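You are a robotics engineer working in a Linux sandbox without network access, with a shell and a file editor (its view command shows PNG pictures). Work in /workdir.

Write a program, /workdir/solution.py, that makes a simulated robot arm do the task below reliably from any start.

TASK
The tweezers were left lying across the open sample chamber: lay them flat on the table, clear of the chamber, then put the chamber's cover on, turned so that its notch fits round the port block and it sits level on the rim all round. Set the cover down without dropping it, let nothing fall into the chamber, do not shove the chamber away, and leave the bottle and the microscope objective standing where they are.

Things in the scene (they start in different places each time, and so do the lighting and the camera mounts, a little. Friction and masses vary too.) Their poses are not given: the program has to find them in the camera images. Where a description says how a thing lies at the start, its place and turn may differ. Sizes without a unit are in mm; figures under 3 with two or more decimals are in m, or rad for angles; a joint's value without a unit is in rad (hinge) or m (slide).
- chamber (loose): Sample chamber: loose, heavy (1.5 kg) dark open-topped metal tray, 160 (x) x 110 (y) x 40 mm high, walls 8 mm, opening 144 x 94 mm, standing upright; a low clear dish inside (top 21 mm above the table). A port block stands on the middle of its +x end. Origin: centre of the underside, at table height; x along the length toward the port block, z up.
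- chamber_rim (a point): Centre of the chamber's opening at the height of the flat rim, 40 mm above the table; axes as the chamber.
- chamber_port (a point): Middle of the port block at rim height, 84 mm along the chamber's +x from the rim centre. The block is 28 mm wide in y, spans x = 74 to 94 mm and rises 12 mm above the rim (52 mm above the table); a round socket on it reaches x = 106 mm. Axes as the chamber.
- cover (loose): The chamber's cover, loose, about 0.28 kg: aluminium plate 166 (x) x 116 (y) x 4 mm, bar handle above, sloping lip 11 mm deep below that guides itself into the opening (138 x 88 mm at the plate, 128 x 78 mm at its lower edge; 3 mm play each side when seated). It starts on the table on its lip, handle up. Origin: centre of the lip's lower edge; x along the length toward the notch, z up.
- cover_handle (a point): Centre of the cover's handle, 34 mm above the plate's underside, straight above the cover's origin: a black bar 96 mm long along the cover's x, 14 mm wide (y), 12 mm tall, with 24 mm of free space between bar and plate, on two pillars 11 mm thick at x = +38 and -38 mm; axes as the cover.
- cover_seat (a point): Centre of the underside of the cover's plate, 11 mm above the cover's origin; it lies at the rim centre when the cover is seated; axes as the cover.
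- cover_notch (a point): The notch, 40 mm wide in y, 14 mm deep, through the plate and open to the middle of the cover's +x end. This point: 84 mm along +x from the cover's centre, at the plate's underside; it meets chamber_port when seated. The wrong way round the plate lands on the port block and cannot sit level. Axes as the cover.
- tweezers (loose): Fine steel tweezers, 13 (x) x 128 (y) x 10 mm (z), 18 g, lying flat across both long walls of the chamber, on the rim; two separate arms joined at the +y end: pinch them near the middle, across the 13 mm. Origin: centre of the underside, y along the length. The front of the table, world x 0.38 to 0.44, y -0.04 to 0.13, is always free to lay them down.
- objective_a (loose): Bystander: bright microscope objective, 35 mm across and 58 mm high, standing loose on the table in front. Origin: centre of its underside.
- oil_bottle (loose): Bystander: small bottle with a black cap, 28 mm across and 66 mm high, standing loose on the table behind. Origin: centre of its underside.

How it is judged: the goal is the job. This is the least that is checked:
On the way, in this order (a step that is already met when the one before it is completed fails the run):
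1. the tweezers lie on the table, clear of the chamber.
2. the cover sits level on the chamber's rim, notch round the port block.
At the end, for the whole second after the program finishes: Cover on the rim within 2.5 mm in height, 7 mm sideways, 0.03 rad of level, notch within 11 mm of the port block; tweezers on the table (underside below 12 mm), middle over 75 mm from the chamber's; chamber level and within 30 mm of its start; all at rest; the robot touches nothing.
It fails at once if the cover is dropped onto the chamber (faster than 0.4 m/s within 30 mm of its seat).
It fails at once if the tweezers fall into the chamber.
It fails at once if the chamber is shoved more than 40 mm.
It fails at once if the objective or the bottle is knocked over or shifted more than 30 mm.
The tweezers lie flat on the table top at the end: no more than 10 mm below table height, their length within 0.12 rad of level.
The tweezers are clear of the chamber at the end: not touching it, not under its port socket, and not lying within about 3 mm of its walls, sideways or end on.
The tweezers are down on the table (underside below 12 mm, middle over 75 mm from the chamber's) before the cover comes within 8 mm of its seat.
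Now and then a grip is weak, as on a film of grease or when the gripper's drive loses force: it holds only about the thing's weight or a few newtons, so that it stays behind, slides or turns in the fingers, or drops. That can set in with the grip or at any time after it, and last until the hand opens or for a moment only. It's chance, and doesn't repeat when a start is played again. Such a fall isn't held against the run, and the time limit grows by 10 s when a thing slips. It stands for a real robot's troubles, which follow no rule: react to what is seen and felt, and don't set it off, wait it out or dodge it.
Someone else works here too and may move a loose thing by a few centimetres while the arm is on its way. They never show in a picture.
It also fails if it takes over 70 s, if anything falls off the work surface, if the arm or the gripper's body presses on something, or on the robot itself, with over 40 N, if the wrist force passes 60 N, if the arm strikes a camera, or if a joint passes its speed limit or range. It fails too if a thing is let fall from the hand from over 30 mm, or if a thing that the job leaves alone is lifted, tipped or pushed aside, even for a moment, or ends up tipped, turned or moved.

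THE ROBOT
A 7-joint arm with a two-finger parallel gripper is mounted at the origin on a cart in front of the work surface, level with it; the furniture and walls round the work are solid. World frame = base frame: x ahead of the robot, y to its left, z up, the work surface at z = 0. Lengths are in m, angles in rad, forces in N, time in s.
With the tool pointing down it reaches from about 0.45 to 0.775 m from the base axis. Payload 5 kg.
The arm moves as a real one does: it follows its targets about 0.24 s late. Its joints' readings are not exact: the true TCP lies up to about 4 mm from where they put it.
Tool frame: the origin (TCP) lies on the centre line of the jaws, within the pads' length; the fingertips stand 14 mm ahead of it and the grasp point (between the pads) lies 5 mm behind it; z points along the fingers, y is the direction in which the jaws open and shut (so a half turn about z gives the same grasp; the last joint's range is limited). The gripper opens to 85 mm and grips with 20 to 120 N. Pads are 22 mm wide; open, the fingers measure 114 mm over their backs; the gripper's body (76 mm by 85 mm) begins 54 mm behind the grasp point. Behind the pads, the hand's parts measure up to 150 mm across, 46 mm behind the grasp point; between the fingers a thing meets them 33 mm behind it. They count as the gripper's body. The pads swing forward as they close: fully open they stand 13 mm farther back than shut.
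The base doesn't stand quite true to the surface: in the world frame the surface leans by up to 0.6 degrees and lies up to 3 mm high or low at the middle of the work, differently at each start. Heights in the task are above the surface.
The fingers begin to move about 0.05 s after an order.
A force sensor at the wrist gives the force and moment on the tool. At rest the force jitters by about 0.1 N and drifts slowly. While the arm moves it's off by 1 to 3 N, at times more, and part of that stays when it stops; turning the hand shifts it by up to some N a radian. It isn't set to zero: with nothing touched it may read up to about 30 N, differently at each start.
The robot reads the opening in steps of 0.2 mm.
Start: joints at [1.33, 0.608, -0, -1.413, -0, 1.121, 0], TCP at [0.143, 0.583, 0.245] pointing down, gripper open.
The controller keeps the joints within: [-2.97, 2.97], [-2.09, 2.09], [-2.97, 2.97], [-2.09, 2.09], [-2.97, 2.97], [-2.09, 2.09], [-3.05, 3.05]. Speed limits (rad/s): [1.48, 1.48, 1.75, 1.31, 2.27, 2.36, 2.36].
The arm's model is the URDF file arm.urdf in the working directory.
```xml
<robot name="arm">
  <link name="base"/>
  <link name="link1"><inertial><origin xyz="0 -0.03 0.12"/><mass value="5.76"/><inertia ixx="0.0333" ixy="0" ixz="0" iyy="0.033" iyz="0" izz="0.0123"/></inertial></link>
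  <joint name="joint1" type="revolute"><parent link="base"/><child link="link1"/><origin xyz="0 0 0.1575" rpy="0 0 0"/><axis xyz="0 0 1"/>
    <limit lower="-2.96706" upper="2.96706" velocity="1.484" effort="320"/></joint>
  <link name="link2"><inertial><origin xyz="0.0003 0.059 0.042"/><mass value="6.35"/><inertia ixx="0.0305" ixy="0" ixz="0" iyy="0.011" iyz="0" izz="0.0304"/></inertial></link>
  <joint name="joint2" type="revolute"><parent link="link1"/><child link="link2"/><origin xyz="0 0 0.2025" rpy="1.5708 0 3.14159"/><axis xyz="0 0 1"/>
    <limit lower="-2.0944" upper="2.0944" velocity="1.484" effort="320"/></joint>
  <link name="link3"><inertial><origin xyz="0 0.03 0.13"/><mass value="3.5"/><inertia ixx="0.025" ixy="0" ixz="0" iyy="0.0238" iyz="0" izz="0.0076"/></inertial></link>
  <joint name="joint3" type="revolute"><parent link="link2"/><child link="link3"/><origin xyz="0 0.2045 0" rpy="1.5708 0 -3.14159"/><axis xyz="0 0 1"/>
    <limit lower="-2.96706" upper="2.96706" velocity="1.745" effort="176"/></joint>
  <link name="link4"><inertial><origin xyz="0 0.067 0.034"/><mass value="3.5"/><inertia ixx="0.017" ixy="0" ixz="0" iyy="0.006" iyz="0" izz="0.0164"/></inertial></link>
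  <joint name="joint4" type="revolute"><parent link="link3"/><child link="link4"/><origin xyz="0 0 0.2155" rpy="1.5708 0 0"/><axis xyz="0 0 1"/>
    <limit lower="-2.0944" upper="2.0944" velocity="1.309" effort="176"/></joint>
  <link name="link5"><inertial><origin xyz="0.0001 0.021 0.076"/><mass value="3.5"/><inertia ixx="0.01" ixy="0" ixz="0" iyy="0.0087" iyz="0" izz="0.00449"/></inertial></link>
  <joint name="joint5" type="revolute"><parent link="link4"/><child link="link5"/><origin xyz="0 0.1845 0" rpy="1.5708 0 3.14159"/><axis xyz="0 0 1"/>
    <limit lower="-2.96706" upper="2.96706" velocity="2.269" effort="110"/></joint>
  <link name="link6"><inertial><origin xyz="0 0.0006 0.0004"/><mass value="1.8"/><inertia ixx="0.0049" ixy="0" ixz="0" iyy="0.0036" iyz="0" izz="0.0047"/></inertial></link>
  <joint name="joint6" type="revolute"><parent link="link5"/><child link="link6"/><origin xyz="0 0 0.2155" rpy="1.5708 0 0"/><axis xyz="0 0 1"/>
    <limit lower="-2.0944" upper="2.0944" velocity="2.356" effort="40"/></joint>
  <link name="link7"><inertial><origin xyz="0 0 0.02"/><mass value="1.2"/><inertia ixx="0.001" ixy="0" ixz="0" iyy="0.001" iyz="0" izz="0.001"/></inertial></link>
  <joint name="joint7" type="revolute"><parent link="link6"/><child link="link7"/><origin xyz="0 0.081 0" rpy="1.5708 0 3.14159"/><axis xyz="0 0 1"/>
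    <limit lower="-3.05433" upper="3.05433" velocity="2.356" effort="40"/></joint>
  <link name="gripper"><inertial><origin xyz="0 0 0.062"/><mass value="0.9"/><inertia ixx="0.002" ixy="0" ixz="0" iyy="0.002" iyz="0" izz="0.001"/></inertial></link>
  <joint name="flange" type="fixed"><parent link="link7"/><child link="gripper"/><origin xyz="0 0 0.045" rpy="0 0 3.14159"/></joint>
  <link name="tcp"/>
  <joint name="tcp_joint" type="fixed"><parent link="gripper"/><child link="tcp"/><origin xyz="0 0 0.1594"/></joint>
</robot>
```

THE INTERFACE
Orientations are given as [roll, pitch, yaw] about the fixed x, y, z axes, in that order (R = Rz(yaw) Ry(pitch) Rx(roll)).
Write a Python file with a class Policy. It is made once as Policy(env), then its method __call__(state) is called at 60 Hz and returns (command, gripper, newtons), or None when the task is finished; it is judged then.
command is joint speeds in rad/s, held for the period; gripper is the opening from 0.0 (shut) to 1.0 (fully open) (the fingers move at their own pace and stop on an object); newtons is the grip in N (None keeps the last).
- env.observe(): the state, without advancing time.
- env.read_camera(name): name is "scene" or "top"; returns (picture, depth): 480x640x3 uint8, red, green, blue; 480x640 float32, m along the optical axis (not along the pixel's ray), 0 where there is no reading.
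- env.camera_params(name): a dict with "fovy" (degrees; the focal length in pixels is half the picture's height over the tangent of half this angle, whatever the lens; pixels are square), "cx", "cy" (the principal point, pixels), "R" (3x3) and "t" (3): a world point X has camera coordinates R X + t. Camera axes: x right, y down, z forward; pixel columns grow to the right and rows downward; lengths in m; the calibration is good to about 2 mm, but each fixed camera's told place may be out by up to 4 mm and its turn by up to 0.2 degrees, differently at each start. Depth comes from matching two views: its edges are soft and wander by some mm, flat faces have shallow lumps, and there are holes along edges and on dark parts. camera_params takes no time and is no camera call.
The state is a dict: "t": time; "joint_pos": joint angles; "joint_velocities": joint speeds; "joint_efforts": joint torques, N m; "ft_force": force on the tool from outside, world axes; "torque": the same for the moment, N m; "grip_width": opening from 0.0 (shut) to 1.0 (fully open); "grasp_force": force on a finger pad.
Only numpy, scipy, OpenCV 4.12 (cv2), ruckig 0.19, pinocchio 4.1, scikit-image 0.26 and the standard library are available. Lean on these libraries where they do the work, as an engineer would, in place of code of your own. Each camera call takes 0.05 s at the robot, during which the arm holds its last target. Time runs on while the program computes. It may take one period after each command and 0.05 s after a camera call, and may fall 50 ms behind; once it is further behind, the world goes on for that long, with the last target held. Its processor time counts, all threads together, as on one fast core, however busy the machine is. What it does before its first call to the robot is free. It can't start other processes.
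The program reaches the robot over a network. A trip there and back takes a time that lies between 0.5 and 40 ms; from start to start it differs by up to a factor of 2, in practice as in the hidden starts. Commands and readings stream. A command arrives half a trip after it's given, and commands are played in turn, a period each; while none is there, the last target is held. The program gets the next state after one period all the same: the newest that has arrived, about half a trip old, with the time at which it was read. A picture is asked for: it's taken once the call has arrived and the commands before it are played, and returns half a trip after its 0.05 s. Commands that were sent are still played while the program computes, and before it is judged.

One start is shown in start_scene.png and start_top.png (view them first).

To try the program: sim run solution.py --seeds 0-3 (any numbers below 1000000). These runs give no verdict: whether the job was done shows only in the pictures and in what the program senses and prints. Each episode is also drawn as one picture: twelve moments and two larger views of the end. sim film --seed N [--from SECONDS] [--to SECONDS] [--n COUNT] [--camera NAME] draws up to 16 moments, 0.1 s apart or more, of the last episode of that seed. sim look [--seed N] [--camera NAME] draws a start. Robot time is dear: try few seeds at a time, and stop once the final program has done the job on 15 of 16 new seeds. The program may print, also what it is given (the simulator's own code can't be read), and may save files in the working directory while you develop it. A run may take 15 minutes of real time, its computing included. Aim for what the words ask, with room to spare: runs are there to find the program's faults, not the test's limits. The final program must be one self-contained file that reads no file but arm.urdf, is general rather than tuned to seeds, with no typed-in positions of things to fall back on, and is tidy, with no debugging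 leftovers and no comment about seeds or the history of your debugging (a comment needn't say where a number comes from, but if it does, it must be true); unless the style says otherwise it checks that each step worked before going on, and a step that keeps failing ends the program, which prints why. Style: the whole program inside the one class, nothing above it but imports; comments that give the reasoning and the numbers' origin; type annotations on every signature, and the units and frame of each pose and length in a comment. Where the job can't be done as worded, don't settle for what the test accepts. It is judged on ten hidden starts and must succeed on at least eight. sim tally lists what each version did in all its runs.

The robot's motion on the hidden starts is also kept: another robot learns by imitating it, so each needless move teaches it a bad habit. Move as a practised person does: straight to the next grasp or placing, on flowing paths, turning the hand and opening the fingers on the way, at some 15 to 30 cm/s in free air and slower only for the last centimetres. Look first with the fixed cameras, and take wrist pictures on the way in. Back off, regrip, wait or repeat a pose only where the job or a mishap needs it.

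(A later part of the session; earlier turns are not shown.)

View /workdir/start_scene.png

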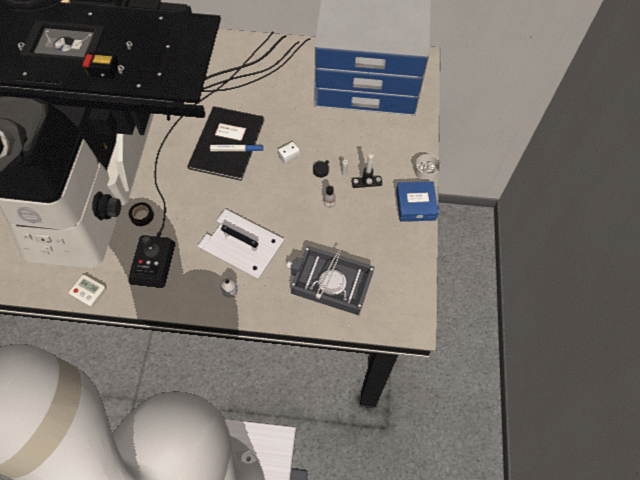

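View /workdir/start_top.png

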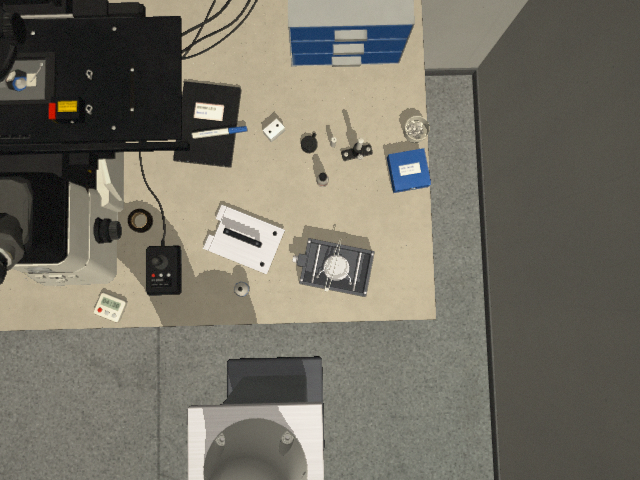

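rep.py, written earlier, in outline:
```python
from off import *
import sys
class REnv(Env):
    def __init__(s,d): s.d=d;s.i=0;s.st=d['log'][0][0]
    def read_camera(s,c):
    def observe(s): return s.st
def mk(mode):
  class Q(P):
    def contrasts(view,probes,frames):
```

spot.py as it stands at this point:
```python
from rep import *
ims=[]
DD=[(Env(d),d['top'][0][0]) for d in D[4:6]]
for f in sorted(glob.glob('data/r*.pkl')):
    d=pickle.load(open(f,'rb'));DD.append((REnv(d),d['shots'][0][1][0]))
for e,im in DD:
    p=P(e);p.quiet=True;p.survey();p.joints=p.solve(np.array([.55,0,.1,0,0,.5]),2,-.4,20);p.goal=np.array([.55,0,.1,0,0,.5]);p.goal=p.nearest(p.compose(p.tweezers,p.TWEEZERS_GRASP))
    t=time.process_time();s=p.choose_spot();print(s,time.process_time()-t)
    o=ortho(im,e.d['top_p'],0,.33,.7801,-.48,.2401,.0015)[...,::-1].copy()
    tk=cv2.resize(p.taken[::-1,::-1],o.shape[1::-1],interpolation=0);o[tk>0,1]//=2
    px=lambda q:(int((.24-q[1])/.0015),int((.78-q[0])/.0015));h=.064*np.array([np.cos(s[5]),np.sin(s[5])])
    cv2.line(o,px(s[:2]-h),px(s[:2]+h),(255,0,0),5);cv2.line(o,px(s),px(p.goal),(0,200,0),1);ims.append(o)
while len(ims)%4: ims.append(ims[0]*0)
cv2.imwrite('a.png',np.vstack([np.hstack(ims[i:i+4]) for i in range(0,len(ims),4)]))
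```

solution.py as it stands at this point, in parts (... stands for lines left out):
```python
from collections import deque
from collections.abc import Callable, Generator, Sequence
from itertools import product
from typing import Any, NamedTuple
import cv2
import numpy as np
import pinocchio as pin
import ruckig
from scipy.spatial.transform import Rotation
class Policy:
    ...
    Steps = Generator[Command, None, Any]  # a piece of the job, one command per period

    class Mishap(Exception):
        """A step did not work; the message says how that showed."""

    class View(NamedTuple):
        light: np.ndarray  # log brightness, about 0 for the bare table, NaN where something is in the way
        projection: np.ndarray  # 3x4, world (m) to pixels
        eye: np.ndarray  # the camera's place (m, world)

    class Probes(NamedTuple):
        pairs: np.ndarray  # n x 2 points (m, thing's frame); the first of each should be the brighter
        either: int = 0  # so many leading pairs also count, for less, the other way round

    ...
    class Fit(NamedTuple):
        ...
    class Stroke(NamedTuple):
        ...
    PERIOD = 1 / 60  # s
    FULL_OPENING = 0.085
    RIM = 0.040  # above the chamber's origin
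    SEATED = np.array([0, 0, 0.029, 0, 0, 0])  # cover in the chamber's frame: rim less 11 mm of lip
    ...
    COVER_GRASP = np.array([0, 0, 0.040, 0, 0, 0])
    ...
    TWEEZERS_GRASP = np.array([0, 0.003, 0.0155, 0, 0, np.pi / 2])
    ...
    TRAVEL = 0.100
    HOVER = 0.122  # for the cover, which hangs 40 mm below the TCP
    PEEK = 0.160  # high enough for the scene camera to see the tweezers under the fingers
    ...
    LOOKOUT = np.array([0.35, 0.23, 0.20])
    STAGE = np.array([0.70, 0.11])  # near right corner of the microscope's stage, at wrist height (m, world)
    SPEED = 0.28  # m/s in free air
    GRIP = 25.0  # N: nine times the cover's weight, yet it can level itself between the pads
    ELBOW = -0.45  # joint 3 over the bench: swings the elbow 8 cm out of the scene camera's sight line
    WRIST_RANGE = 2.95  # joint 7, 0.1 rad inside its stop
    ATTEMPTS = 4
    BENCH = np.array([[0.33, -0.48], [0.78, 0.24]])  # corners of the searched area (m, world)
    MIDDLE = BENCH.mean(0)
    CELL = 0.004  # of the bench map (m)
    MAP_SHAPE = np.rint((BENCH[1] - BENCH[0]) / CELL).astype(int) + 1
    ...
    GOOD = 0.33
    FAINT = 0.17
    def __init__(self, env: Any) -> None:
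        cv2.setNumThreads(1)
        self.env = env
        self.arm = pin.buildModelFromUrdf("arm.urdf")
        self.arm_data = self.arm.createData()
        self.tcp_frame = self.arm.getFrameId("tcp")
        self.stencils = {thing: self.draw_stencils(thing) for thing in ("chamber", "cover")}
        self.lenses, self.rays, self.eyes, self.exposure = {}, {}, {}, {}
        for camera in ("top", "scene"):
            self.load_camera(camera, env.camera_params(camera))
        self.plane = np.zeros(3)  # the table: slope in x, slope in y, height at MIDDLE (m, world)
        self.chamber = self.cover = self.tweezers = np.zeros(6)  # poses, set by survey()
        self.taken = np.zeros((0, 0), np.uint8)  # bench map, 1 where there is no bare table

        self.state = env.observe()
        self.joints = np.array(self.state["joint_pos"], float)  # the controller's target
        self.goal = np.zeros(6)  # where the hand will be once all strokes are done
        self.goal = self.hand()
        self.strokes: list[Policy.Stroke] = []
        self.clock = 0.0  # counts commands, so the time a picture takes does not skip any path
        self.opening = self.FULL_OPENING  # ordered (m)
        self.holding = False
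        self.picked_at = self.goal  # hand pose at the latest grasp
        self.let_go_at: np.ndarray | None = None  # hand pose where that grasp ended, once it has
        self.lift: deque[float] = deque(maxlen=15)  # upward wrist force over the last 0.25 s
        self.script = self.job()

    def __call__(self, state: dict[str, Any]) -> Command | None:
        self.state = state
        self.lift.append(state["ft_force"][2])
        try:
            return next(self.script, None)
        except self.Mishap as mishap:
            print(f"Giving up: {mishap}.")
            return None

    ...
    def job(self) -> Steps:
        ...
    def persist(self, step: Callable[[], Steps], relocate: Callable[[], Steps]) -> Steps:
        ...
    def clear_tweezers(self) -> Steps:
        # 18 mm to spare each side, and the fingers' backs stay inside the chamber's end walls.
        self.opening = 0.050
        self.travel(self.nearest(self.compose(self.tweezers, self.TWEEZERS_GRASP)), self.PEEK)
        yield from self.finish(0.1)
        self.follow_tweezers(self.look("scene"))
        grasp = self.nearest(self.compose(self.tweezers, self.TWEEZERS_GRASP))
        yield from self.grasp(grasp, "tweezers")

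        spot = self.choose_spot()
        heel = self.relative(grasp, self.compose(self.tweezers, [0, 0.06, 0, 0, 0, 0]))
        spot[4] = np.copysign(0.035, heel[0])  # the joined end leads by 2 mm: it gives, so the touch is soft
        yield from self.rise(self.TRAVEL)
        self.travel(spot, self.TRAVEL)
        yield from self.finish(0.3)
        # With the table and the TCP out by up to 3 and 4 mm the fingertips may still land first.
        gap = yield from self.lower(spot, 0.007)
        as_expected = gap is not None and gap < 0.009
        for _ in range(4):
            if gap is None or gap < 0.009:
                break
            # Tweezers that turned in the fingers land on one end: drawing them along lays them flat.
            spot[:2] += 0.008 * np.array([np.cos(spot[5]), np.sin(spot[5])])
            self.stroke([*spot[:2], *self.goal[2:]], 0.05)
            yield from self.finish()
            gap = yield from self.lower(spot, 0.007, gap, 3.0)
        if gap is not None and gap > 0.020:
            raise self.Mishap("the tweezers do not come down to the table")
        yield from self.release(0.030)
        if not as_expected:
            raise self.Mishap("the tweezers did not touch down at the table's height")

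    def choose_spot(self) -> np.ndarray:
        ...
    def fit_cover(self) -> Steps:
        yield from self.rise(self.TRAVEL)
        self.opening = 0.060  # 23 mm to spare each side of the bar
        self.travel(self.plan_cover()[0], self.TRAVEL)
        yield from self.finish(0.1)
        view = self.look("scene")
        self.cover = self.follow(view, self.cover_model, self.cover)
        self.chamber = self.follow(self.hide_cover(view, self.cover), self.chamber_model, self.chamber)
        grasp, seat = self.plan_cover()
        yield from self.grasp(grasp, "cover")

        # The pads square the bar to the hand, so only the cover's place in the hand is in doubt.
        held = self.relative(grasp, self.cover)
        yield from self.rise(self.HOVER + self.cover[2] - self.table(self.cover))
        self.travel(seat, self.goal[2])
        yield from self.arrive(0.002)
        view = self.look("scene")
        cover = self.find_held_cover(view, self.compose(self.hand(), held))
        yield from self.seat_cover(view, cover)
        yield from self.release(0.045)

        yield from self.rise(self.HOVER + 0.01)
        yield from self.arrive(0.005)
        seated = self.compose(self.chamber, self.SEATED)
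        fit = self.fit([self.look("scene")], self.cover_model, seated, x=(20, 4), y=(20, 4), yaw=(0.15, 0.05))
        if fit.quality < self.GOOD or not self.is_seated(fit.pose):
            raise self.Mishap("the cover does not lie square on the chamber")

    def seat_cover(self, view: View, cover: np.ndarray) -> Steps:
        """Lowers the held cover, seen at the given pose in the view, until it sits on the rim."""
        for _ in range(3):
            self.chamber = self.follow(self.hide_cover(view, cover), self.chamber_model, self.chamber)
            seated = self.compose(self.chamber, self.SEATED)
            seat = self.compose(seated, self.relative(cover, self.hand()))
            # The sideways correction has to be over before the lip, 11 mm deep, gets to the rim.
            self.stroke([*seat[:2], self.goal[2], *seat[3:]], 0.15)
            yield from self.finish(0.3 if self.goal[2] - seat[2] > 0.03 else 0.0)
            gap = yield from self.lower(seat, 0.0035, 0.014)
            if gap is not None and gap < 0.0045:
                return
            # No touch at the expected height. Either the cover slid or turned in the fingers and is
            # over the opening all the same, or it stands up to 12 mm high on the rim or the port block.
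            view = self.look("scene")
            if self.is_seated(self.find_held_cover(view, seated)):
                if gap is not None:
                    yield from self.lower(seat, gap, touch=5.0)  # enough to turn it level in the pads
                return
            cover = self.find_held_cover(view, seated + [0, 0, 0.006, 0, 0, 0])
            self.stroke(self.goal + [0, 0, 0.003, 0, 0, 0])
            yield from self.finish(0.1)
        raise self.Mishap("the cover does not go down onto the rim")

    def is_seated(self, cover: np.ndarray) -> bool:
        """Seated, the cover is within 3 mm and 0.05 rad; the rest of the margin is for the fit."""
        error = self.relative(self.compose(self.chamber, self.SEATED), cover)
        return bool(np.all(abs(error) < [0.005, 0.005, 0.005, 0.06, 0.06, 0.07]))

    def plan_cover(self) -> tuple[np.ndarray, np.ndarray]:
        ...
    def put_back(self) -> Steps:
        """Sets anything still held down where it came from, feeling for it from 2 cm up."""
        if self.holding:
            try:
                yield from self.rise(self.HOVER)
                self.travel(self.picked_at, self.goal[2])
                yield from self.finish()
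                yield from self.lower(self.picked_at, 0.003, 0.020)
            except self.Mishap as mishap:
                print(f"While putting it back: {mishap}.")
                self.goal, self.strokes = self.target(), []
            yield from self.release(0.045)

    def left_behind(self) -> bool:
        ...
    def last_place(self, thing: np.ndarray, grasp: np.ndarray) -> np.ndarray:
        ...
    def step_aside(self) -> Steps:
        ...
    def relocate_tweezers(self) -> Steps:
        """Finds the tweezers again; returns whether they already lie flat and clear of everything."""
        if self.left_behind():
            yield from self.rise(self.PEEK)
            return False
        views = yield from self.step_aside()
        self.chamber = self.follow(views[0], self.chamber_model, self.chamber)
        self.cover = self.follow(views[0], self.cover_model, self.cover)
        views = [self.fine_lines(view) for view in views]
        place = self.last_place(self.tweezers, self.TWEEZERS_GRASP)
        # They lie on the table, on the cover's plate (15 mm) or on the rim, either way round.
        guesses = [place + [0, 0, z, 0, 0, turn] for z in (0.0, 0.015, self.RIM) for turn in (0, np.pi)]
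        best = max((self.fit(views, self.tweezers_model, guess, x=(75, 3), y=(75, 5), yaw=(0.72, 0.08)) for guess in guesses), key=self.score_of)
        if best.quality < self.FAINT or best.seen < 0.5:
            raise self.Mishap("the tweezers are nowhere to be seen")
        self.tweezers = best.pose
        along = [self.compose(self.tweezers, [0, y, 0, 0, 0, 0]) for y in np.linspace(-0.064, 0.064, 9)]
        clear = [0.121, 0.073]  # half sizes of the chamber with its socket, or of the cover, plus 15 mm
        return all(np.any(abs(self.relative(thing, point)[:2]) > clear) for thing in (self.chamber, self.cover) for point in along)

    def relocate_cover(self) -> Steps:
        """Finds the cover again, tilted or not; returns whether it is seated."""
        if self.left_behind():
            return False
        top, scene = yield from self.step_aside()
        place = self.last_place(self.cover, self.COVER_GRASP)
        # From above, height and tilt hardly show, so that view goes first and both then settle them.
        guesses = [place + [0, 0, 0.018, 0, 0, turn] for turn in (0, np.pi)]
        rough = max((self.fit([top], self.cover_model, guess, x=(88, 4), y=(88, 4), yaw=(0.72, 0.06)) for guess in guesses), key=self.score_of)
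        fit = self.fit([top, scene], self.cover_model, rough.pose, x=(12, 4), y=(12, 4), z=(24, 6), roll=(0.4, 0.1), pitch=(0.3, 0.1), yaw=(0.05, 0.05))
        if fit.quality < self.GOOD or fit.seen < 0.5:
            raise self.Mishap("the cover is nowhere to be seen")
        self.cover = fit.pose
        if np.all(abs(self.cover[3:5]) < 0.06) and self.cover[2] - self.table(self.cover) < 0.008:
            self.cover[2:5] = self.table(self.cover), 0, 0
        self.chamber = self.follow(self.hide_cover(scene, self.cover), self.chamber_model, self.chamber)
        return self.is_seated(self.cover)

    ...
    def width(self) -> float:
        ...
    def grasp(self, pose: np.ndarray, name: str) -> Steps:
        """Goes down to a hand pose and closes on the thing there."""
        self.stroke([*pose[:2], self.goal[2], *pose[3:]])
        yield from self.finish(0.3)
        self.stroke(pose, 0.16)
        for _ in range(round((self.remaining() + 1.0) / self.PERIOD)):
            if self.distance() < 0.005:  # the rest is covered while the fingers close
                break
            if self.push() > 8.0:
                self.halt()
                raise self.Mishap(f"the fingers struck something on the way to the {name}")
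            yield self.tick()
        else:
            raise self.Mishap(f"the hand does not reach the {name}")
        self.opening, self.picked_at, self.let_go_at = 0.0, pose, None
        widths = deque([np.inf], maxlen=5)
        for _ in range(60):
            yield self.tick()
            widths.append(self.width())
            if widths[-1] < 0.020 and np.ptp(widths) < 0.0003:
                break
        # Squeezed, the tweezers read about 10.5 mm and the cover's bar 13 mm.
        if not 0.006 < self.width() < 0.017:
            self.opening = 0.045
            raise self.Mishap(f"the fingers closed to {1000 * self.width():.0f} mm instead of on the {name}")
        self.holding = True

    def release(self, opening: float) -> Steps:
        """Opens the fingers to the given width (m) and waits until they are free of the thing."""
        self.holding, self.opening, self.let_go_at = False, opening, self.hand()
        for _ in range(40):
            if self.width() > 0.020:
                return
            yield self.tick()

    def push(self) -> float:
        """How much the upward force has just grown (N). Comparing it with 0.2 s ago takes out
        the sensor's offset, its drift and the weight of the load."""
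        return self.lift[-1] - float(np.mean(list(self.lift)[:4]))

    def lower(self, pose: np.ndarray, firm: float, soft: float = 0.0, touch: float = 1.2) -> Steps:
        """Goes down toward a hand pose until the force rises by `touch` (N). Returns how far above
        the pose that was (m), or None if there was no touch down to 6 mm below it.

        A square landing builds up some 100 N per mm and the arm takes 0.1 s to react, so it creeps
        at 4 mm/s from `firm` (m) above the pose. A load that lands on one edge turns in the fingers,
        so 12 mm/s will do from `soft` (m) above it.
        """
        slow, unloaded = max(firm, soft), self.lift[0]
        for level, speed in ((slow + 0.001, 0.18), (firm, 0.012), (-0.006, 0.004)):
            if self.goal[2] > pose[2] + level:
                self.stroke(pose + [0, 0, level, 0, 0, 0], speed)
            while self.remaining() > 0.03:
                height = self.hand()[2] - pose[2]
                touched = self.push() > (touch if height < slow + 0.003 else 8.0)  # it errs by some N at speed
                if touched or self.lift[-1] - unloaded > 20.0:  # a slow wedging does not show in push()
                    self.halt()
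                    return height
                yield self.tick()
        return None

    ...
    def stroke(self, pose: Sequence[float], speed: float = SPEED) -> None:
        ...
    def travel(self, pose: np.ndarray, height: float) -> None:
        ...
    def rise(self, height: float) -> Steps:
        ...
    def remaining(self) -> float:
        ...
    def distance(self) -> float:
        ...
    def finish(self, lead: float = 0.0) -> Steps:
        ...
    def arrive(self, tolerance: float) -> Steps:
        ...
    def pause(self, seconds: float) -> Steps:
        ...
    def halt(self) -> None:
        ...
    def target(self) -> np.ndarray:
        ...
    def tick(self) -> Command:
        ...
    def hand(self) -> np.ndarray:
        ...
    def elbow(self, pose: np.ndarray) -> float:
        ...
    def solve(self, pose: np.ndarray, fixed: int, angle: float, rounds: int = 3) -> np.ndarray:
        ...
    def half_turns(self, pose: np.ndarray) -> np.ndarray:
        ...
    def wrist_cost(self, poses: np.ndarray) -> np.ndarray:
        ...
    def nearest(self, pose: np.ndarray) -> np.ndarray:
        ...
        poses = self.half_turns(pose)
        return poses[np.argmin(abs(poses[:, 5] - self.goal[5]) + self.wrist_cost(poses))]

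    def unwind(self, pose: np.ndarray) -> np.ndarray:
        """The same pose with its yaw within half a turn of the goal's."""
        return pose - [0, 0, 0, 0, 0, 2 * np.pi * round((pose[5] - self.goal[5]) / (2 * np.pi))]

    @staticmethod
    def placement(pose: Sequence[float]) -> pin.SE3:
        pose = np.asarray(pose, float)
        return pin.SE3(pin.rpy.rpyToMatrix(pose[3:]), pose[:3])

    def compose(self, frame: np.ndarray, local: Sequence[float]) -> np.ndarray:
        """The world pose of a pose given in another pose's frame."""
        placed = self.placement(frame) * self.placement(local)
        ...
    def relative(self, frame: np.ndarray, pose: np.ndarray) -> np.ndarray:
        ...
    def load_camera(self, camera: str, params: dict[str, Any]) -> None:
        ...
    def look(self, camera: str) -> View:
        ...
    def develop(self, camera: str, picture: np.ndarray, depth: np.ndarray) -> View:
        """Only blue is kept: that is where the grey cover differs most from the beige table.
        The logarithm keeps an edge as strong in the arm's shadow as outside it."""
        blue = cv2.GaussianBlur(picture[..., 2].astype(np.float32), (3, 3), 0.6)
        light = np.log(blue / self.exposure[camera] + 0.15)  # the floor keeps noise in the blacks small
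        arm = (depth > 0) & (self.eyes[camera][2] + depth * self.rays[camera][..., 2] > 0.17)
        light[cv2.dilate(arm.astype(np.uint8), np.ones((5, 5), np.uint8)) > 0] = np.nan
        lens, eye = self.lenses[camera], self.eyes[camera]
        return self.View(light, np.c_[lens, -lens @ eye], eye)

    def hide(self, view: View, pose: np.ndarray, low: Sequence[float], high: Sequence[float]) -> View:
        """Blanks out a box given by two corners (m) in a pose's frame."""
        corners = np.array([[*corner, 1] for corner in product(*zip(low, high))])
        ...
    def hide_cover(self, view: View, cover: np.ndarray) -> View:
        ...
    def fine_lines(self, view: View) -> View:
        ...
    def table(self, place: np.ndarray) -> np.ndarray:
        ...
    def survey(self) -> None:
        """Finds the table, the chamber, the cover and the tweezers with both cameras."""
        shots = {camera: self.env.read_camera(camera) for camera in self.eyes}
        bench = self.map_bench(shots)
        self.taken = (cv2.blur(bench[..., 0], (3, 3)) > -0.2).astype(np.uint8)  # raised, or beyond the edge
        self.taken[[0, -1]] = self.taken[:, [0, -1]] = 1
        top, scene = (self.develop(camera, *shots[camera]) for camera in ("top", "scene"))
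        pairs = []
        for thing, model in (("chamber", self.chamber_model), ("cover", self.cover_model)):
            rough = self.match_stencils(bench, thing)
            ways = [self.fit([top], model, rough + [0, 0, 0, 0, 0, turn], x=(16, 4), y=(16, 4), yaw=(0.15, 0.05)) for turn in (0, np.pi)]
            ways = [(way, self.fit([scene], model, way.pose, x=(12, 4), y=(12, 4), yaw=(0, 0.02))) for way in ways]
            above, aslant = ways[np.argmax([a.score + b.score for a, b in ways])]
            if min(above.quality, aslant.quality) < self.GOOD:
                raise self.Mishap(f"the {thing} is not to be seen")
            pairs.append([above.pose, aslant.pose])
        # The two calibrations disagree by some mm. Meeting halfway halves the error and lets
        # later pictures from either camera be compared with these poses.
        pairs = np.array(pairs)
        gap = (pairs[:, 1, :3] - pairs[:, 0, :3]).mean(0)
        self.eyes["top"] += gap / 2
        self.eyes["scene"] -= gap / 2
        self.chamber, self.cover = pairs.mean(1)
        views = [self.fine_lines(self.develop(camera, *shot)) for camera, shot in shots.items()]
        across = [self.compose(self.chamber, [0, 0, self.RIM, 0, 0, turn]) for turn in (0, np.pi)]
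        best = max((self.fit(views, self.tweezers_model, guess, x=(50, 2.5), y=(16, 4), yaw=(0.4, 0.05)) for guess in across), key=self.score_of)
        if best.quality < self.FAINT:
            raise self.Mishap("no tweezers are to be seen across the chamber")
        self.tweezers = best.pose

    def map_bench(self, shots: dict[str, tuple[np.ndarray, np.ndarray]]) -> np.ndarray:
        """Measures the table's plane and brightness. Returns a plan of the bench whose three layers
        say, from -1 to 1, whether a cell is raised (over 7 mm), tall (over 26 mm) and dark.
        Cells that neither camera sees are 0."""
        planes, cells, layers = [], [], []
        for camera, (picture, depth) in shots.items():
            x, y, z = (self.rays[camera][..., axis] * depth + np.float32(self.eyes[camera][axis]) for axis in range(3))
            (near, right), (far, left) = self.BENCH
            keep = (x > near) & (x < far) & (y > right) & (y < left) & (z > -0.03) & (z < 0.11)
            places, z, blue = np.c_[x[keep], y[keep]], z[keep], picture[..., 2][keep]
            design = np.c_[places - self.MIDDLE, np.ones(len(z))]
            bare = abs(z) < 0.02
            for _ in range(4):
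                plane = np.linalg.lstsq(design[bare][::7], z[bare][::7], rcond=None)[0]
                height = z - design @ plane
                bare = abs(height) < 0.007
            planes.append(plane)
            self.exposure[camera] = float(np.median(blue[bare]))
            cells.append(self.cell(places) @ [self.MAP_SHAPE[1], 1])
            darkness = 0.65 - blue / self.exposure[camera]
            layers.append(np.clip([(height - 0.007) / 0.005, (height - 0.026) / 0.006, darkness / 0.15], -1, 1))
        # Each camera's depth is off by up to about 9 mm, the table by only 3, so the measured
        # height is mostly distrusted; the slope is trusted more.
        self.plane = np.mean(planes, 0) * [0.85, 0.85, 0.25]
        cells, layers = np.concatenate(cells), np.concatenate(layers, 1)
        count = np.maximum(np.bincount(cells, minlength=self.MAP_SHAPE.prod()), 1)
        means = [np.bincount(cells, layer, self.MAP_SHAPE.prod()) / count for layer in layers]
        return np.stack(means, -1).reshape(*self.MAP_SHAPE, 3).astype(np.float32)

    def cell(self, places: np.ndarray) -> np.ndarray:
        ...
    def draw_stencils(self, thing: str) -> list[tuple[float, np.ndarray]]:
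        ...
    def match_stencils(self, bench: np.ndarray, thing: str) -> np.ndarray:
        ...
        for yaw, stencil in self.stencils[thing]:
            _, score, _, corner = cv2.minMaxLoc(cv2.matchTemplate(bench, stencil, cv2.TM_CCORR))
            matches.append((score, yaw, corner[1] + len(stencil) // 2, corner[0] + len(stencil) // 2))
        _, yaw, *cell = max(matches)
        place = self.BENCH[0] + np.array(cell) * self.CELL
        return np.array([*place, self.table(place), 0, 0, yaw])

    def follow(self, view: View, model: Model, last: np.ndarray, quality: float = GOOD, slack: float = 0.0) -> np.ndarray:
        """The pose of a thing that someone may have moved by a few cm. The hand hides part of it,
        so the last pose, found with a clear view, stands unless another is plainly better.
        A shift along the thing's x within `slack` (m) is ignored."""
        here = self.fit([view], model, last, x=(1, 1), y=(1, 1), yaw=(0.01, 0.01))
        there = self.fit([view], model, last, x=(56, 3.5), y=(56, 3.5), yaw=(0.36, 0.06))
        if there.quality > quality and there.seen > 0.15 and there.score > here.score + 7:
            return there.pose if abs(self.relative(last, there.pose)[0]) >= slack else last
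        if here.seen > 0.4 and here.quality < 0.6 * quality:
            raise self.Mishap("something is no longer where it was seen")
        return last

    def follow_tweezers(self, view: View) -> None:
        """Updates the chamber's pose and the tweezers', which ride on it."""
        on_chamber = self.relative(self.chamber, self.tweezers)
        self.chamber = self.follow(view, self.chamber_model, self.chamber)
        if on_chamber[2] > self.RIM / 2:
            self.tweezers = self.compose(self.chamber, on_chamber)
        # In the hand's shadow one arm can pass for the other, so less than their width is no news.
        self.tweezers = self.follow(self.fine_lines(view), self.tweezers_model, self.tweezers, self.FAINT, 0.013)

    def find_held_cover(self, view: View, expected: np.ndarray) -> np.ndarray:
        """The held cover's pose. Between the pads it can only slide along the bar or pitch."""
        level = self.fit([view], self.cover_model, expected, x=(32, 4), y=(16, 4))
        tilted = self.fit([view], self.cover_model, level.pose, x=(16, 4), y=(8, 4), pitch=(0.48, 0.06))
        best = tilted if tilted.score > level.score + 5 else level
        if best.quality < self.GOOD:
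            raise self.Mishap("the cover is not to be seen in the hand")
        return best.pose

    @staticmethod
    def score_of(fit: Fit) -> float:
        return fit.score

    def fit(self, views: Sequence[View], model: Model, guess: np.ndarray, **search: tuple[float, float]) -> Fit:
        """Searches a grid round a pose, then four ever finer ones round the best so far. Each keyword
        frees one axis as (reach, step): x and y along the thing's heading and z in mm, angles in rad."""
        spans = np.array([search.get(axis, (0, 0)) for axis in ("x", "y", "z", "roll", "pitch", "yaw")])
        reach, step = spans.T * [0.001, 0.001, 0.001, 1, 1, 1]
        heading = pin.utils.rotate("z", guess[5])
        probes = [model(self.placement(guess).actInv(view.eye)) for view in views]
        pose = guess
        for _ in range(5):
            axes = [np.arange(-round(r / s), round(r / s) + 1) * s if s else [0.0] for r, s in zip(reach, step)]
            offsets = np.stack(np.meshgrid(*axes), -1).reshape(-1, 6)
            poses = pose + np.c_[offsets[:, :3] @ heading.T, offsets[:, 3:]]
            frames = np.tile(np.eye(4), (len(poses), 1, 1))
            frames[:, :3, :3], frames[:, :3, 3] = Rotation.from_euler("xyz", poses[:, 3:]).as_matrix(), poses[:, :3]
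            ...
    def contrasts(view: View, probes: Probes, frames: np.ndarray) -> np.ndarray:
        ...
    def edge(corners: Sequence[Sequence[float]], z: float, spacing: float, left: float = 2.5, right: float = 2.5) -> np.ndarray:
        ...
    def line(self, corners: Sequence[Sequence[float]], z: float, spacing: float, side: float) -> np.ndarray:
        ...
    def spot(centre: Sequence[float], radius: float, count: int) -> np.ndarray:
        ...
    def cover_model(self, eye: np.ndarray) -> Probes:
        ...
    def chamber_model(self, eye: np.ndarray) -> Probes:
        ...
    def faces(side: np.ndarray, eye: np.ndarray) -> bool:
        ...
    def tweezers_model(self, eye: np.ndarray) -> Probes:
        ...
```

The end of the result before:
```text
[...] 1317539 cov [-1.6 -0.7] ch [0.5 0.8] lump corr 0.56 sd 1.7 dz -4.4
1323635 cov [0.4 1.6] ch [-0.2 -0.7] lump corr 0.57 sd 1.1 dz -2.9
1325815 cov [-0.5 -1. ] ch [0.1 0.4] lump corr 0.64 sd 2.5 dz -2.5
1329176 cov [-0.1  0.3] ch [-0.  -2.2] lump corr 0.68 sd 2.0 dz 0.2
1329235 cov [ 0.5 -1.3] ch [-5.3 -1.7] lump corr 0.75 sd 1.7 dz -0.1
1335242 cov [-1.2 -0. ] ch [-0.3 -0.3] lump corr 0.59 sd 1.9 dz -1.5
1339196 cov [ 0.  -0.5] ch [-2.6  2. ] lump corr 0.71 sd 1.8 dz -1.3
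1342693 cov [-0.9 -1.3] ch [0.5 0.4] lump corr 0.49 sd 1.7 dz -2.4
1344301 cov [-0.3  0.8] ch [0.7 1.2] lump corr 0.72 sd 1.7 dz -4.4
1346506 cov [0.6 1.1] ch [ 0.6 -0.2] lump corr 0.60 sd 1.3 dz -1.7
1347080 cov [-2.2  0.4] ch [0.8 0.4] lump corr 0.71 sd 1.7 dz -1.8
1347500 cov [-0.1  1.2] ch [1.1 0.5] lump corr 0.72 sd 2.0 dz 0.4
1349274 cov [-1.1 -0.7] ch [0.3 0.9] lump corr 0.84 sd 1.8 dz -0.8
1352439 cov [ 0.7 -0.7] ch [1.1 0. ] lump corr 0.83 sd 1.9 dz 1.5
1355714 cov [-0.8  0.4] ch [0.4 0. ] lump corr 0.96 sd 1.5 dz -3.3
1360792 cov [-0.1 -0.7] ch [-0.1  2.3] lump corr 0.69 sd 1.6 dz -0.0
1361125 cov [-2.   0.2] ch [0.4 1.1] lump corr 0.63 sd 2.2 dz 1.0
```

```bash
cd /workdir; python - <<'E'
exec(open('ed.py').read())
R("        projection: np.ndarray  # 3x4","        height: np.ndarray  # z by depth (m, world), NaN where there is no reading\n        projection: np.ndarray  # 3x4")
R("self.lenses, self.rays, self.eyes, self.exposure = {}, {}, {}, {}","self.lenses, self.rays, self.eyes = {}, {}, {}  # by camera, see load_camera()\n        self.exposure, self.depth_offset = {}, {}  # by camera, see map_bench()")
R('''        arm = (depth > 0) & (self.eyes[camera][2] + depth * self.rays[camera][..., 2] > 0.17)
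        light[cv2.dilate(arm.astype(np.uint8), np.ones((5, 5), np.uint8)) > 0] = np.nan
        lens, eye = self.lenses[camera], self.eyes[camera]
        return self.View(light, np.c_''','''        lens, eye = self.lenses[camera], self.eyes[camera]
        height = depth * self.rays[camera][..., 2] + np.float32(eye[2] - self.depth_offset[camera])
        height[depth == 0] = np.nan
        arm = (height > 0.17).astype(np.uint8)  # above the cover's bar even when it is carried
        light[cv2.dilate(arm, np.ones((5, 5), np.uint8)) > 0] = np.nan
        return self.View(light, height, np.c_''')
R("        cells, layers = np.concatenate(cells)","        self.depth_offset = {camera: plane[2] - self.plane[2] for camera, plane in zip(shots, planes)}\n        cells, layers = np.concatenate(cells)")
R("""        gap = (pairs[:, 1, :3] - pairs[:, 0, :3]).mean(0)
""","""        gap = (pairs[:, 1, :3] - pairs[:, 0, :3]).mean(0)  # level, as both fits keep the table's height
""")
between("    def find_held_cover","    @staticmethod\n    def score_of",'''    def find_held_cover(self, view: View, expected: np.ndarray) -> np.ndarray:
        """The held cover's pose. Between the pads it can slide along the bar, slide down or pitch.
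        One camera's colour picture confuses the last two with a sideways shift; depth does not."""
        pose = self.fit([view], self.cover_model, expected, x=(32, 4), y=(16, 4)).pose
        # Points on the plate (m, cover's frame), away from the soft depth edges of its rim and the bar.
        plate = np.array([(x, side * y, 15, 1000) for x in range(-66, 62, 4) for y in range(22, 46, 4) for side in (-1, 1)]) / 1000
        points = plate @ self.placement(pose).homogeneous.T
        pixels = points @ view.projection.T
        columns, rows = np.clip(np.rint(pixels[:, :2] / pixels[:, 2:]), 0, (639, 479)).astype(int).T
        excess = view.height[rows, columns] - points[:, 2]
        seen = (abs(excess) < 0.04) & np.isfinite(view.light[rows, columns])
        if seen.sum() > 60:
            slope, rise = np.polyfit(plate[seen, 0], excess[seen], 1)
            if abs(slope) < 0.08:  # the lumps in the depth can fake that much
                slope, rise = 0.0, np.median(excess[seen])
            pose = pose + [0, 0, rise - np.clip(rise, -0.001, 0.001), 0, -np.arctan(slope), 0]
        fit = self.fit([view], self.cover_model, pose, x=(24, 4), y=(16, 4))
        if fit.quality < self.GOOD:
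            raise self.Mishap("the cover is not to be seen in the hand")
        return fit.pose

''')
between("        # The pads square the bar","        yield from self.release(0.045)\n\n        yield from self.rise(self.HOVER + 0.01)",'''        held = self.relative(grasp, self.cover)
        yield from self.rise(self.HOVER + self.cover[2] - self.table(self.cover))
        self.travel(seat, self.goal[2])
        yield from self.arrive(0.002)
        yield from self.seat_cover(held)
''')
between("    def seat_cover","    def is_seated",'''    def seat_cover(self, held: np.ndarray) -> Steps:
        """Lines the cover up and lowers it onto the rim. `held` is its expected pose in the hand's frame."""
        for attempt in range(self.ATTEMPTS):
            view = self.look("scene")
            expected = self.compose(self.hand(), held)
            cover = self.find_held_cover(view, expected)
            self.chamber = self.follow(self.hide_cover(view, cover), self.chamber_model, self.chamber)
            seated = self.compose(self.chamber, self.SEATED)
            error = self.relative(seated, cover)
            if attempt > 0:
                if np.all(abs(error[:2]) < 0.004) and error[2] < 0.008:
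                    # The lip is in the opening: a firmer push turns the cover level in the pads.
                    yield from self.lower(self.goal - [0, 0, error[2], 0, 0, 0], error[2], touch=5.0)
                    return
                self.stroke(self.goal + [0, 0, 0.004, 0, 0, 0])  # off the rim or the port block
                yield from self.finish(0.1)
            # Aimed 1 mm short in x: that way the lip has 8 mm to spare, the other way the notch has 5.
            seat = self.compose(self.compose(seated, [-0.001, 0, 0, 0, 0, 0]), self.relative(cover, self.hand()))
            self.stroke([*seat[:2], self.goal[2], *seat[3:]], 0.15)
            # The correction has to be over before the lip reaches the rim, 11 mm above the seat.
            yield from self.finish(0.3 if attempt == 0 else 0.0)
            # A cover that has moved in the fingers is less well known, so the slow part begins higher.
            slid = abs(cover[2] - expected[2]) + 0.03 * abs(cover[4] - expected[4])
            gap = yield from self.lower(seat, 0.003, 0.014 + slid)
            if gap is not None and gap < 0.004:
                return
            yield from self.pause(0.2)  # to stand still for the next picture
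            if gap is None:  # a grip too weak to push with; the look after letting go will tell
                return
        raise self.Mishap("the cover does not go down onto the rim")

''')
R("""            yield from self.pause(0.2)  # to stand still for the next picture
            if gap is None:  # a grip too weak to push with; the look after letting go will tell
                return
""","""            yield from self.pause(0.2)  # to stand still for the next picture
""")
R("""            if gap is not None and gap < 0.004:
""","""            if gap is None or gap < 0.004:  # a weak grip feels no touch; the final look will tell
""")
# touch
R("self.lift: deque[float] = deque(maxlen=15)  # upward wrist force over the last 0.25 s","self.felt: deque[tuple[float, float]] = deque(maxlen=15)  # upward force and TCP z, last 0.25 s")
R('self.lift.append(state["ft_force"][2])','self.felt.append((state["ft_force"][2], self.hand()[2]))')
between("    def push(self)","    def lower(",'''    def touches(self, force: float) -> bool:
        """Whether the upward force has grown by `force` (N) in the last 0.2 s. So short a span
        takes out the sensor's offset, its drift and the weight of the load."""
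        forces, heights = np.array(self.felt).T
        # Braking from a fast descent also shows as a rising force, up to about 2 N.
        speed = abs(heights[-1] - heights[0]) / (len(heights) * self.PERIOD)
        return bool(forces[-1] - forces[:4].mean() > force + 40 * max(speed - 0.005, 0))

''')
R("slow, unloaded = max(firm, soft), self.lift[0]","unloaded = self.felt[0][0]")
R("((slow + 0.001, 0.18)","((max(firm, soft) + 0.001, 0.18)")
between("                height = self.hand()[2] - pose[2]\n","                yield self.tick()\n        return None",'''                if self.touches(touch) or self.felt[-1][0] - unloaded > 20.0:  # or is slowly wedging
                    self.halt()
                    return self.goal[2] - pose[2]
''')
R("if self.push() > 8.0:","if self.touches(4.0):")
# follow
R("quality: float = GOOD, slack: float = 0.0)","quality: float = GOOD, margin: float = 7.0)")
R("""unless another is plainly better.
        A shift along the thing's x within `slack` (m) is ignored.\"\"\"""","""unless another scores `margin` more.\"\"\"""")
R("""here.score + 7:
            return there.pose if abs(self.relative(last, there.pose)[0]) >= slack else last""","""here.score + margin:
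            return there.pose""")
R("so less than their width is no news.","so it takes more to prove a move.")
R("self.FAINT, 0.013)","self.FAINT, 15.0)")
# tweezers recovery
between("        # They lie on the table, on the cover's plate","    def relocate_cover",'''        # They lie on the table, on the cover's plate or on the rim, either way round.
        found = []
        for height, turn in product((0.0, self.PLATE, self.RIM), (0, np.pi)):
            fit = self.fit(views, self.tweezers_model, place + [0, 0, height, 0, 0, turn], x=(75, 3), y=(75, 5), yaw=(0.72, 0.08))
            if fit.quality > 0.8 * self.FAINT and fit.seen > 0.5 and self.support(fit.pose) == height:
                found.append(fit)
        if not found:
            raise self.Mishap("the tweezers are nowhere to be seen")
        flat = max(found, key=self.score_of)
        leaning = self.fit(views, self.tweezers_model, flat.pose, x=(10, 2.5), y=(10, 5), z=(20, 4), roll=(0.4, 0.1), yaw=(0.08, 0.04))
        self.tweezers = leaning.pose if leaning.score > flat.score + 10 else flat.pose
        along = [self.compose(self.tweezers, [0, y, 0, 0, 0, 0]) for y in np.linspace(-0.064, 0.064, 9)]
        apart = np.linalg.norm(self.tweezers[:2] - self.chamber[:2]) > 0.078  # 75 mm are asked for
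        return apart and all(self.support(point, 0.012) == 0 for point in along)  # half their width and 5 mm

    def support(self, pose: np.ndarray, margin: float = 0.0) -> float:
        """Height above the table (m) of what lies under a pose, or within `margin` (m) of it."""
        x, y = self.relative(self.chamber, pose)[:2]
        on_socket = 0 < x < 0.106 + margin and abs(y) < 0.014 + margin
        if on_socket or (abs(x) < 0.080 + margin and abs(y) < 0.055 + margin):
            return self.RIM
        x, y = self.relative(self.cover, pose)[:2]
        return self.PLATE if abs(x) < 0.083 and abs(y) < 0.058 else 0.0

''')
R("    SEATED =","    PLATE = 0.015  # top of the cover's plate above its origin\n    SEATED =")
R('''        yield from self.grasp(grasp, "tweezers")
''','''        if self.tweezers[2] - self.table(self.tweezers) < self.RIM - 0.005:
            grasp[2] += 0.003  # fallen tweezers have no free space under them for the fingertips
        yield from self.grasp(grasp, "tweezers")
''')
R('''        if on_chamber[2] > self.RIM / 2:''','''        if on_chamber[2] > self.PLATE + 0.005:''')
save()
E
cat > chk.py <<'E'
from rep import *
np.set_printoptions(precision=1)
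pf=np.polyfit
def spy(*a): r=pf(*a);print('slope %.3f n%d'%(r[0],len(a[0])),end=' ');return r
np.polyfit=spy
for f in sorted(glob.glob('data/r*.pkl')):
    d=pickle.load(open(f,'rb'));sh=d['shots']
    p=P(REnv(d));p.quiet=True;p.survey()
    ks=[n for n,m,ft in d['fits'] if m=='cover_model' and ft[0][2]>.07]
    if not ks: continue
    k=ks[0];pose=[ft[0] for n,m,ft in d['fits'] if n==k][0]
    p.env.i=k-1;v=p.look('scene');print(f,(p.find_held_cover(v,pose)-pose)*1e3)
E
python chk.py
```

```text
slope 0.072 n260 data/r1306804.pkl [-0.2 -0.1  0.4  0.   0.   0. ]
slope 0.021 n274 data/r1309566.pkl [ 0.6 -0.1 -0.6  0.   0.   0. ]
slope 0.089 n270 data/r1317539.pkl [  5.4   2.    0.    0.  -88.5   0. ]
slope 0.023 n254 data/r1323635.pkl [ 1.2 -1.8 -1.6  0.   0.   0. ]
slope 0.035 n220 data/r1325815.pkl [ 0.4 -0.  -0.9  0.   0.   0. ]
slope 0.021 n251 data/r1329176.pkl [-0.1 -0.8  0.   0.   0.   0. ]
slope 0.007 n256 data/r1329235.pkl [0. 0. 0. 0. 0. 0.]
slope 0.034 n213 data/r1335242.pkl [ 0.3  0.1 -1.   0.   0.   0. ]
slope -0.021 n285 data/r1339196.pkl [0.2 0.  0.  0.  0.  0. ]
slope 0.063 n220 data/r1342693.pkl [ 0.7  0.2 -1.2  0.   0.   0. ]
slope 0.057 n233 data/r1344301.pkl [ 1.9  0.6 -3.9  0.   0.   0. ]
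slope 0.017 n292 data/r1346506.pkl [ 1.   0.  -1.5  0.   0.   0. ]
slope 0.020 n245 data/r1347080.pkl [ 0.2 -0.1 -0.7  0.   0.   0. ]
slope -0.056 n207 data/r1347500.pkl [0. 0. 0. 0. 0. 0.]
slope 0.023 n229 data/r1349274.pkl [ 0.   0.  -0.1  0.   0.   0. ]
slope -0.082 n227 data/r1352439.pkl [-5.3  0.1  0.   0.  82.2  0. ]
slope 0.020 n215 data/r1355714.pkl [ 0.9  0.2 -1.9  0.   0.   0. ]
slope 0.031 n249 data/r1360792.pkl [0. 0. 0. 0. 0. 0.]
slope -0.038 n239 data/r1361125.pkl [0. 0. 0. 0. 0. 0.]
```

```bash
cd /workdir; python - <<'E'
exec(open('ed.py').read())
R("if abs(slope) < 0.08:  # the lumps in the depth can fake that much","if abs(slope) * np.std(plate[seen, 0]) < 0.0035:  # lumps in the depth can fake 2 mm")
save()
s=open('dbg.txt').read()
R("end='' if k['x'][0] == 1 else '\\n')","end='\\n')")
R("if len(s.env.shots) > 2: print","if len(s.env.shots) > 2 and k['x'][0] != 1 and (model.__name__[:2] == 'co' or np.abs(f.pose - a[0])[:2].max() > .004): print")
open('dbg.txt','w').write(s)
E
cat solution.py dbg.txt > dev.py; sim run dev.py --seeds 19-26 | grep -v drawn
```

```text
seed 19: ran (37.95 s, 1.48 s of it while the program computed)
  peaks (forces smoothed over 0.04 s; joint_speed as a share of its limit): {'wrist_N': 8.65, 'joint_speed': 0.54}
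  printed:
    /workdir/data/r1345567.pkl
    Attempt 1 at 6.3 s: the load slipped out of the fingers.
    Attempt 2 at 9.1 s: the load slipped out of the fingers.
    13.34 lower gap 82.2
    21.89 lower gap 2.5
    Attempt 3 at 22.1 s: the tweezers did not touch down at the table's height.
    24.18 cover d [0 0 0 0 0 0] S57 q0.63 s1.00
    24.18 tweez d [-7 28  0  0  0 40] S3 q0.14 s1.00
    24.18 tweez d [ -4   0   0   0   0 -40] S23 q0.23 s1.00
    24.18 tweez d [ -3  25   0   0   0 -30] S8 q0.16 s1.00
    24.18 tweez d [-16  -8   0   0   0 -25] S7 q0.15 s1.00
    24.18 tweez d [-15  -3   0   0   0 -25] S1 q0.13 s1.00
    24.18 tweez d [  -7   -1   15 -194    0 -105] S32 q0.27 s1.00
    26.76 cover d [ 0  0  0  0  0 -4] S42 q0.65 s0.70
    32.38 cover d [4 5 0 0 0 0] S40 q0.71 s0.60
    32.38 cover d [1 0 0 0 0 0] S40 q0.71 s0.60
    35.40 lower gap -0.6
    36.53 cover d [ -2  -1   0   0   0 -13] S47 q0.73 s0.69
    Done: the tweezers are on the table and the cover is seated.
seed 20: ran (35.37 s, 1.5 s of it while the program computed)
  peaks (forces smoothed over 0.04 s; joint_speed as a share of its limit): {'wrist_N': 10.48, 'joint_speed': 0.74}; upsets: ['cover was moved 26 mm at 2.7 s']
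  printed:
    /workdir/data/r1347517.pkl
    7.76 lower gap 81.6
    16.06 lower gap 1.7
    Attempt 1 at 16.2 s: the tweezers did not touch down at the table's height.
    18.96 cover d [-21  15   0   0   0   0] S63 q0.68 s1.00
    18.96 tweez d [  6   8   0   0   0 -15] S13 q0.18 s1.00
    18.96 tweez d [  4   0   0   0   0 -30] S27 q0.25 s1.00
    18.96 tweez d [ 2 24  0  0  0  0] S-0 q0.12 s1.00
    18.96 tweez d [ -5  -1   0   0   0 -35] S16 q0.20 s1.00
    18.96 tweez d [ -48  -67    0    0    0 -155] S1 q0.13 s1.00
    18.96 tweez d [-21  -7   0   0   0 -15] S6 q0.15 s1.00
    21.22 cover d [ 0  0  0  0  0 -4] S47 q0.65 s0.78
    Attempt 1 at 23.3 s: the load slipped out of the fingers.
    23.78 cover d [ 3  0  0  0  0 -7] S48 q0.65 s0.80
    27.75 cover d [ 1 -1  0  0  0  0] S45 q0.66 s0.73
    27.75 cover d [1 0 0 0 0 0] S45 q0.66 s0.73
    28.13 lower gap 48.3
    28.43 cover d [ 0 -1  0  0  0  0] S45 q0.67 s0.73
    28.43 cover d [3 0 0 0 0 0] S45 q0.67 s0.73
    32.84 lower gap -3.9
    33.98 cover d [ 0 -1  0  0  0 -6] S52 q0.74 s0.73
    Done: the tweezers are on the table and the cover is seated.
seed 21: ran (21.55 s, 0.5 s of it while the program computed)
  peaks (forces smoothed over 0.04 s; joint_speed as a share of its limit): {'wrist_N': 8.23, 'joint_speed': 0.52}
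  printed:
    /workdir/data/r1357286.pkl
    8.60 lower gap 3.0
    11.89 cover d [ 0  0  0  0  0 11] S40 q0.62 s0.70
    11.89 chamb d [   4  -68    0    0    0 -277] S4 q0.56 s0.07
    16.27 cover d [3 5 0 0 0 0] S33 q0.67 s0.52
    16.27 cover d [0 0 0 0 0 0] S33 q0.67 s0.52
    19.12 lower gap -0.3
    20.24 cover d [-1  0  0  0  0 -6] S44 q0.68 s0.70
    Done: the tweezers are on the table and the cover is seated.
seed 22: ran (19.87 s, 0.43 s of it while the program computed)
  peaks (forces smoothed over 0.04 s; joint_speed as a share of its limit): {'wrist_N': 7.17, 'joint_speed': 0.73}
  printed:
    /workdir/data/r1356298.pkl
    3.81 tweez d [ 2  4  0  0  0 98] S15 q0.32 s0.70
    9.26 lower gap 1.5
    10.97 cover d [0 0 0 0 0 0] S48 q0.64 s0.82
    15.38 cover d [0 3 0 0 0 0] S44 q0.63 s0.77
    15.38 cover d [0 0 0 0 0 0] S44 q0.63 s0.77
    17.42 lower gap 2.6
    18.55 cover d [ 0 -1  0  0  0 -6] S50 q0.67 s0.81
    Done: the tweezers are on the table and the cover is seated.
seed 23: ran (19.92 s, 0.44 s of it while the program computed)
  peaks (forces smoothed over 0.04 s; joint_speed as a share of its limit): {'wrist_N': 6.22, 'joint_speed': 0.5}; upsets: ['cover was moved 27 mm at 3.2 s']
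  printed:
    /workdir/data/r1350085.pkl
    9.31 lower gap 3.1
    10.93 cover d [21 17  0  0  0 -4] S37 q0.71 s0.56
    14.96 cover d [ 0 -1  0  0  0  0] S39 q0.75 s0.55
    14.96 cover d [-1  0  0  0  0  0] S39 q0.75 s0.55
    17.48 lower gap 1.1
    18.61 cover d [-1  0  0  0  0 12] S50 q0.73 s0.72
    Done: the tweezers are on the table and the cover is seated.
seed 24: ran (35.02 s, 2.1 s of it while the program computed)
  peaks (forces smoothed over 0.04 s; joint_speed as a share of its limit): {'wrist_N': 8.46, 'joint_speed': 0.7}; upsets: ['cover was moved 35 mm at 3.1 s']
  printed:
    /workdir/data/r1339675.pkl
    Attempt 1 at 6.3 s: the load slipped out of the fingers.
    6.97 tweez d [  71   21    0    0    0 -109] S19 q0.54 s0.42
    10.06 lower gap 81.8
    18.31 lower gap 2.3
    Attempt 2 at 18.5 s: the tweezers did not touch down at the table's height.
    21.19 cover d [-31 -14   0   0   0  -4] S45 q0.52 s1.00
    21.19 tweez d [-34  -6   0   0   0  25] S6 q0.15 s1.00
    21.19 tweez d [  7   4   0   0   0 -25] S13 q0.18 s1.00
    21.19 tweez d [ 89 -50   0   0   0  15] S3 q0.13 s1.00
    21.19 tweez d [ 2 15  0  0  0 55] S3 q0.14 s1.00
    21.19 tweez d [-54  -9   0   0   0  40] S7 q0.15 s1.00
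    21.19 tweez d [ 90 -52   0   0   0 575] S17 q0.21 s0.90
    Attempt 3 at 26.0 s: the fingers closed to 0 mm instead of on the tweezers.
    28.88 cover d [0 0 0 0 0 4] S45 q0.52 s1.00
    28.88 tweez d [38 19  0  0  0 60] S13 q0.19 s0.89
    28.88 tweez d [  9 -12   0   0   0 -65] S12 q0.19 s0.90
    28.88 tweez d [  19  -27    0    0    0 -575] S5 q0.15 s0.89
    28.88 tweez d [ 51   0   0   0   0 655] S11 q0.18 s0.89
    28.88 tweez d [14 14  0  0  0 90] S11 q0.18 s0.90
    Attempt 4 at 33.7 s: the fingers closed to 0 mm instead of on the tweezers.
    Giving up: clear_tweezers failed 4 times.
seed 25: ran (20.42 s, 0.45 s of it while the program computed)
  peaks (forces smoothed over 0.04 s; joint_speed as a share of its limit): {'wrist_N': 8.19, 'joint_speed': 0.59}
  printed:
    /workdir/data/r1350029.pkl
    9.12 lower gap 0.7
    11.28 cover d [ 0  0  0  0  0 -7] S54 q0.72 s0.80
    15.22 cover d [-2 -1  0  0  0  0] S43 q0.70 s0.65
    15.22 cover d [0 0 0 0 0 0] S43 q0.70 s0.65
    17.98 lower gap -0.1
    19.11 cover d [ 0  0  0  0  0 -9] S53 q0.77 s0.73
    Done: the tweezers are on the table and the cover is seated.
seed 26: ran (30.97 s, 1.29 s of it while the program computed)
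  peaks (forces smoothed over 0.04 s; joint_speed as a share of its limit): {'wrist_N': 9.13, 'joint_speed': 0.69}
  printed:
    /workdir/data/r1340689.pkl
    6.29 lower gap 83.5
    15.29 lower gap 1.4
    Attempt 1 at 15.5 s: the tweezers did not touch down at the table's height.
    18.27 cover d [ 0  0  0  0  0 -4] S52 q0.58 s1.00
    18.27 tweez d [ -58   24    0    0    0 -210] S-2 q0.11 s1.00
    18.27 tweez d [ 7  9  0  0  0 -5] S9 q0.16 s1.00
    18.27 tweez d [-3  9  0  0  0 10] S-4 q0.10 s1.00
    18.27 tweez d [ -23   57    0    0    0 -315] S0 q0.12 s1.00
    18.27 tweez d [  46  -15    0    0    0 -225] S-2 q0.11 s1.00
    18.27 tweez d [ -41   38    0    0    0 -660] S-2 q0.11 s1.00
    21.57 cover d [1 0 0 0 0 4] S48 q0.63 s0.83
    25.63 cover d [-6  0  0  0  0  0] S44 q0.72 s0.65
    25.63 cover d [0 0 0 0 0 0] S44 q0.72 s0.65
    28.46 lower gap -0.2
    29.59 cover d [-1  0  0  0  0  9] S53 q0.74 s0.75
    Done: the tweezers are on the table and the cover is seated.
8 run
```

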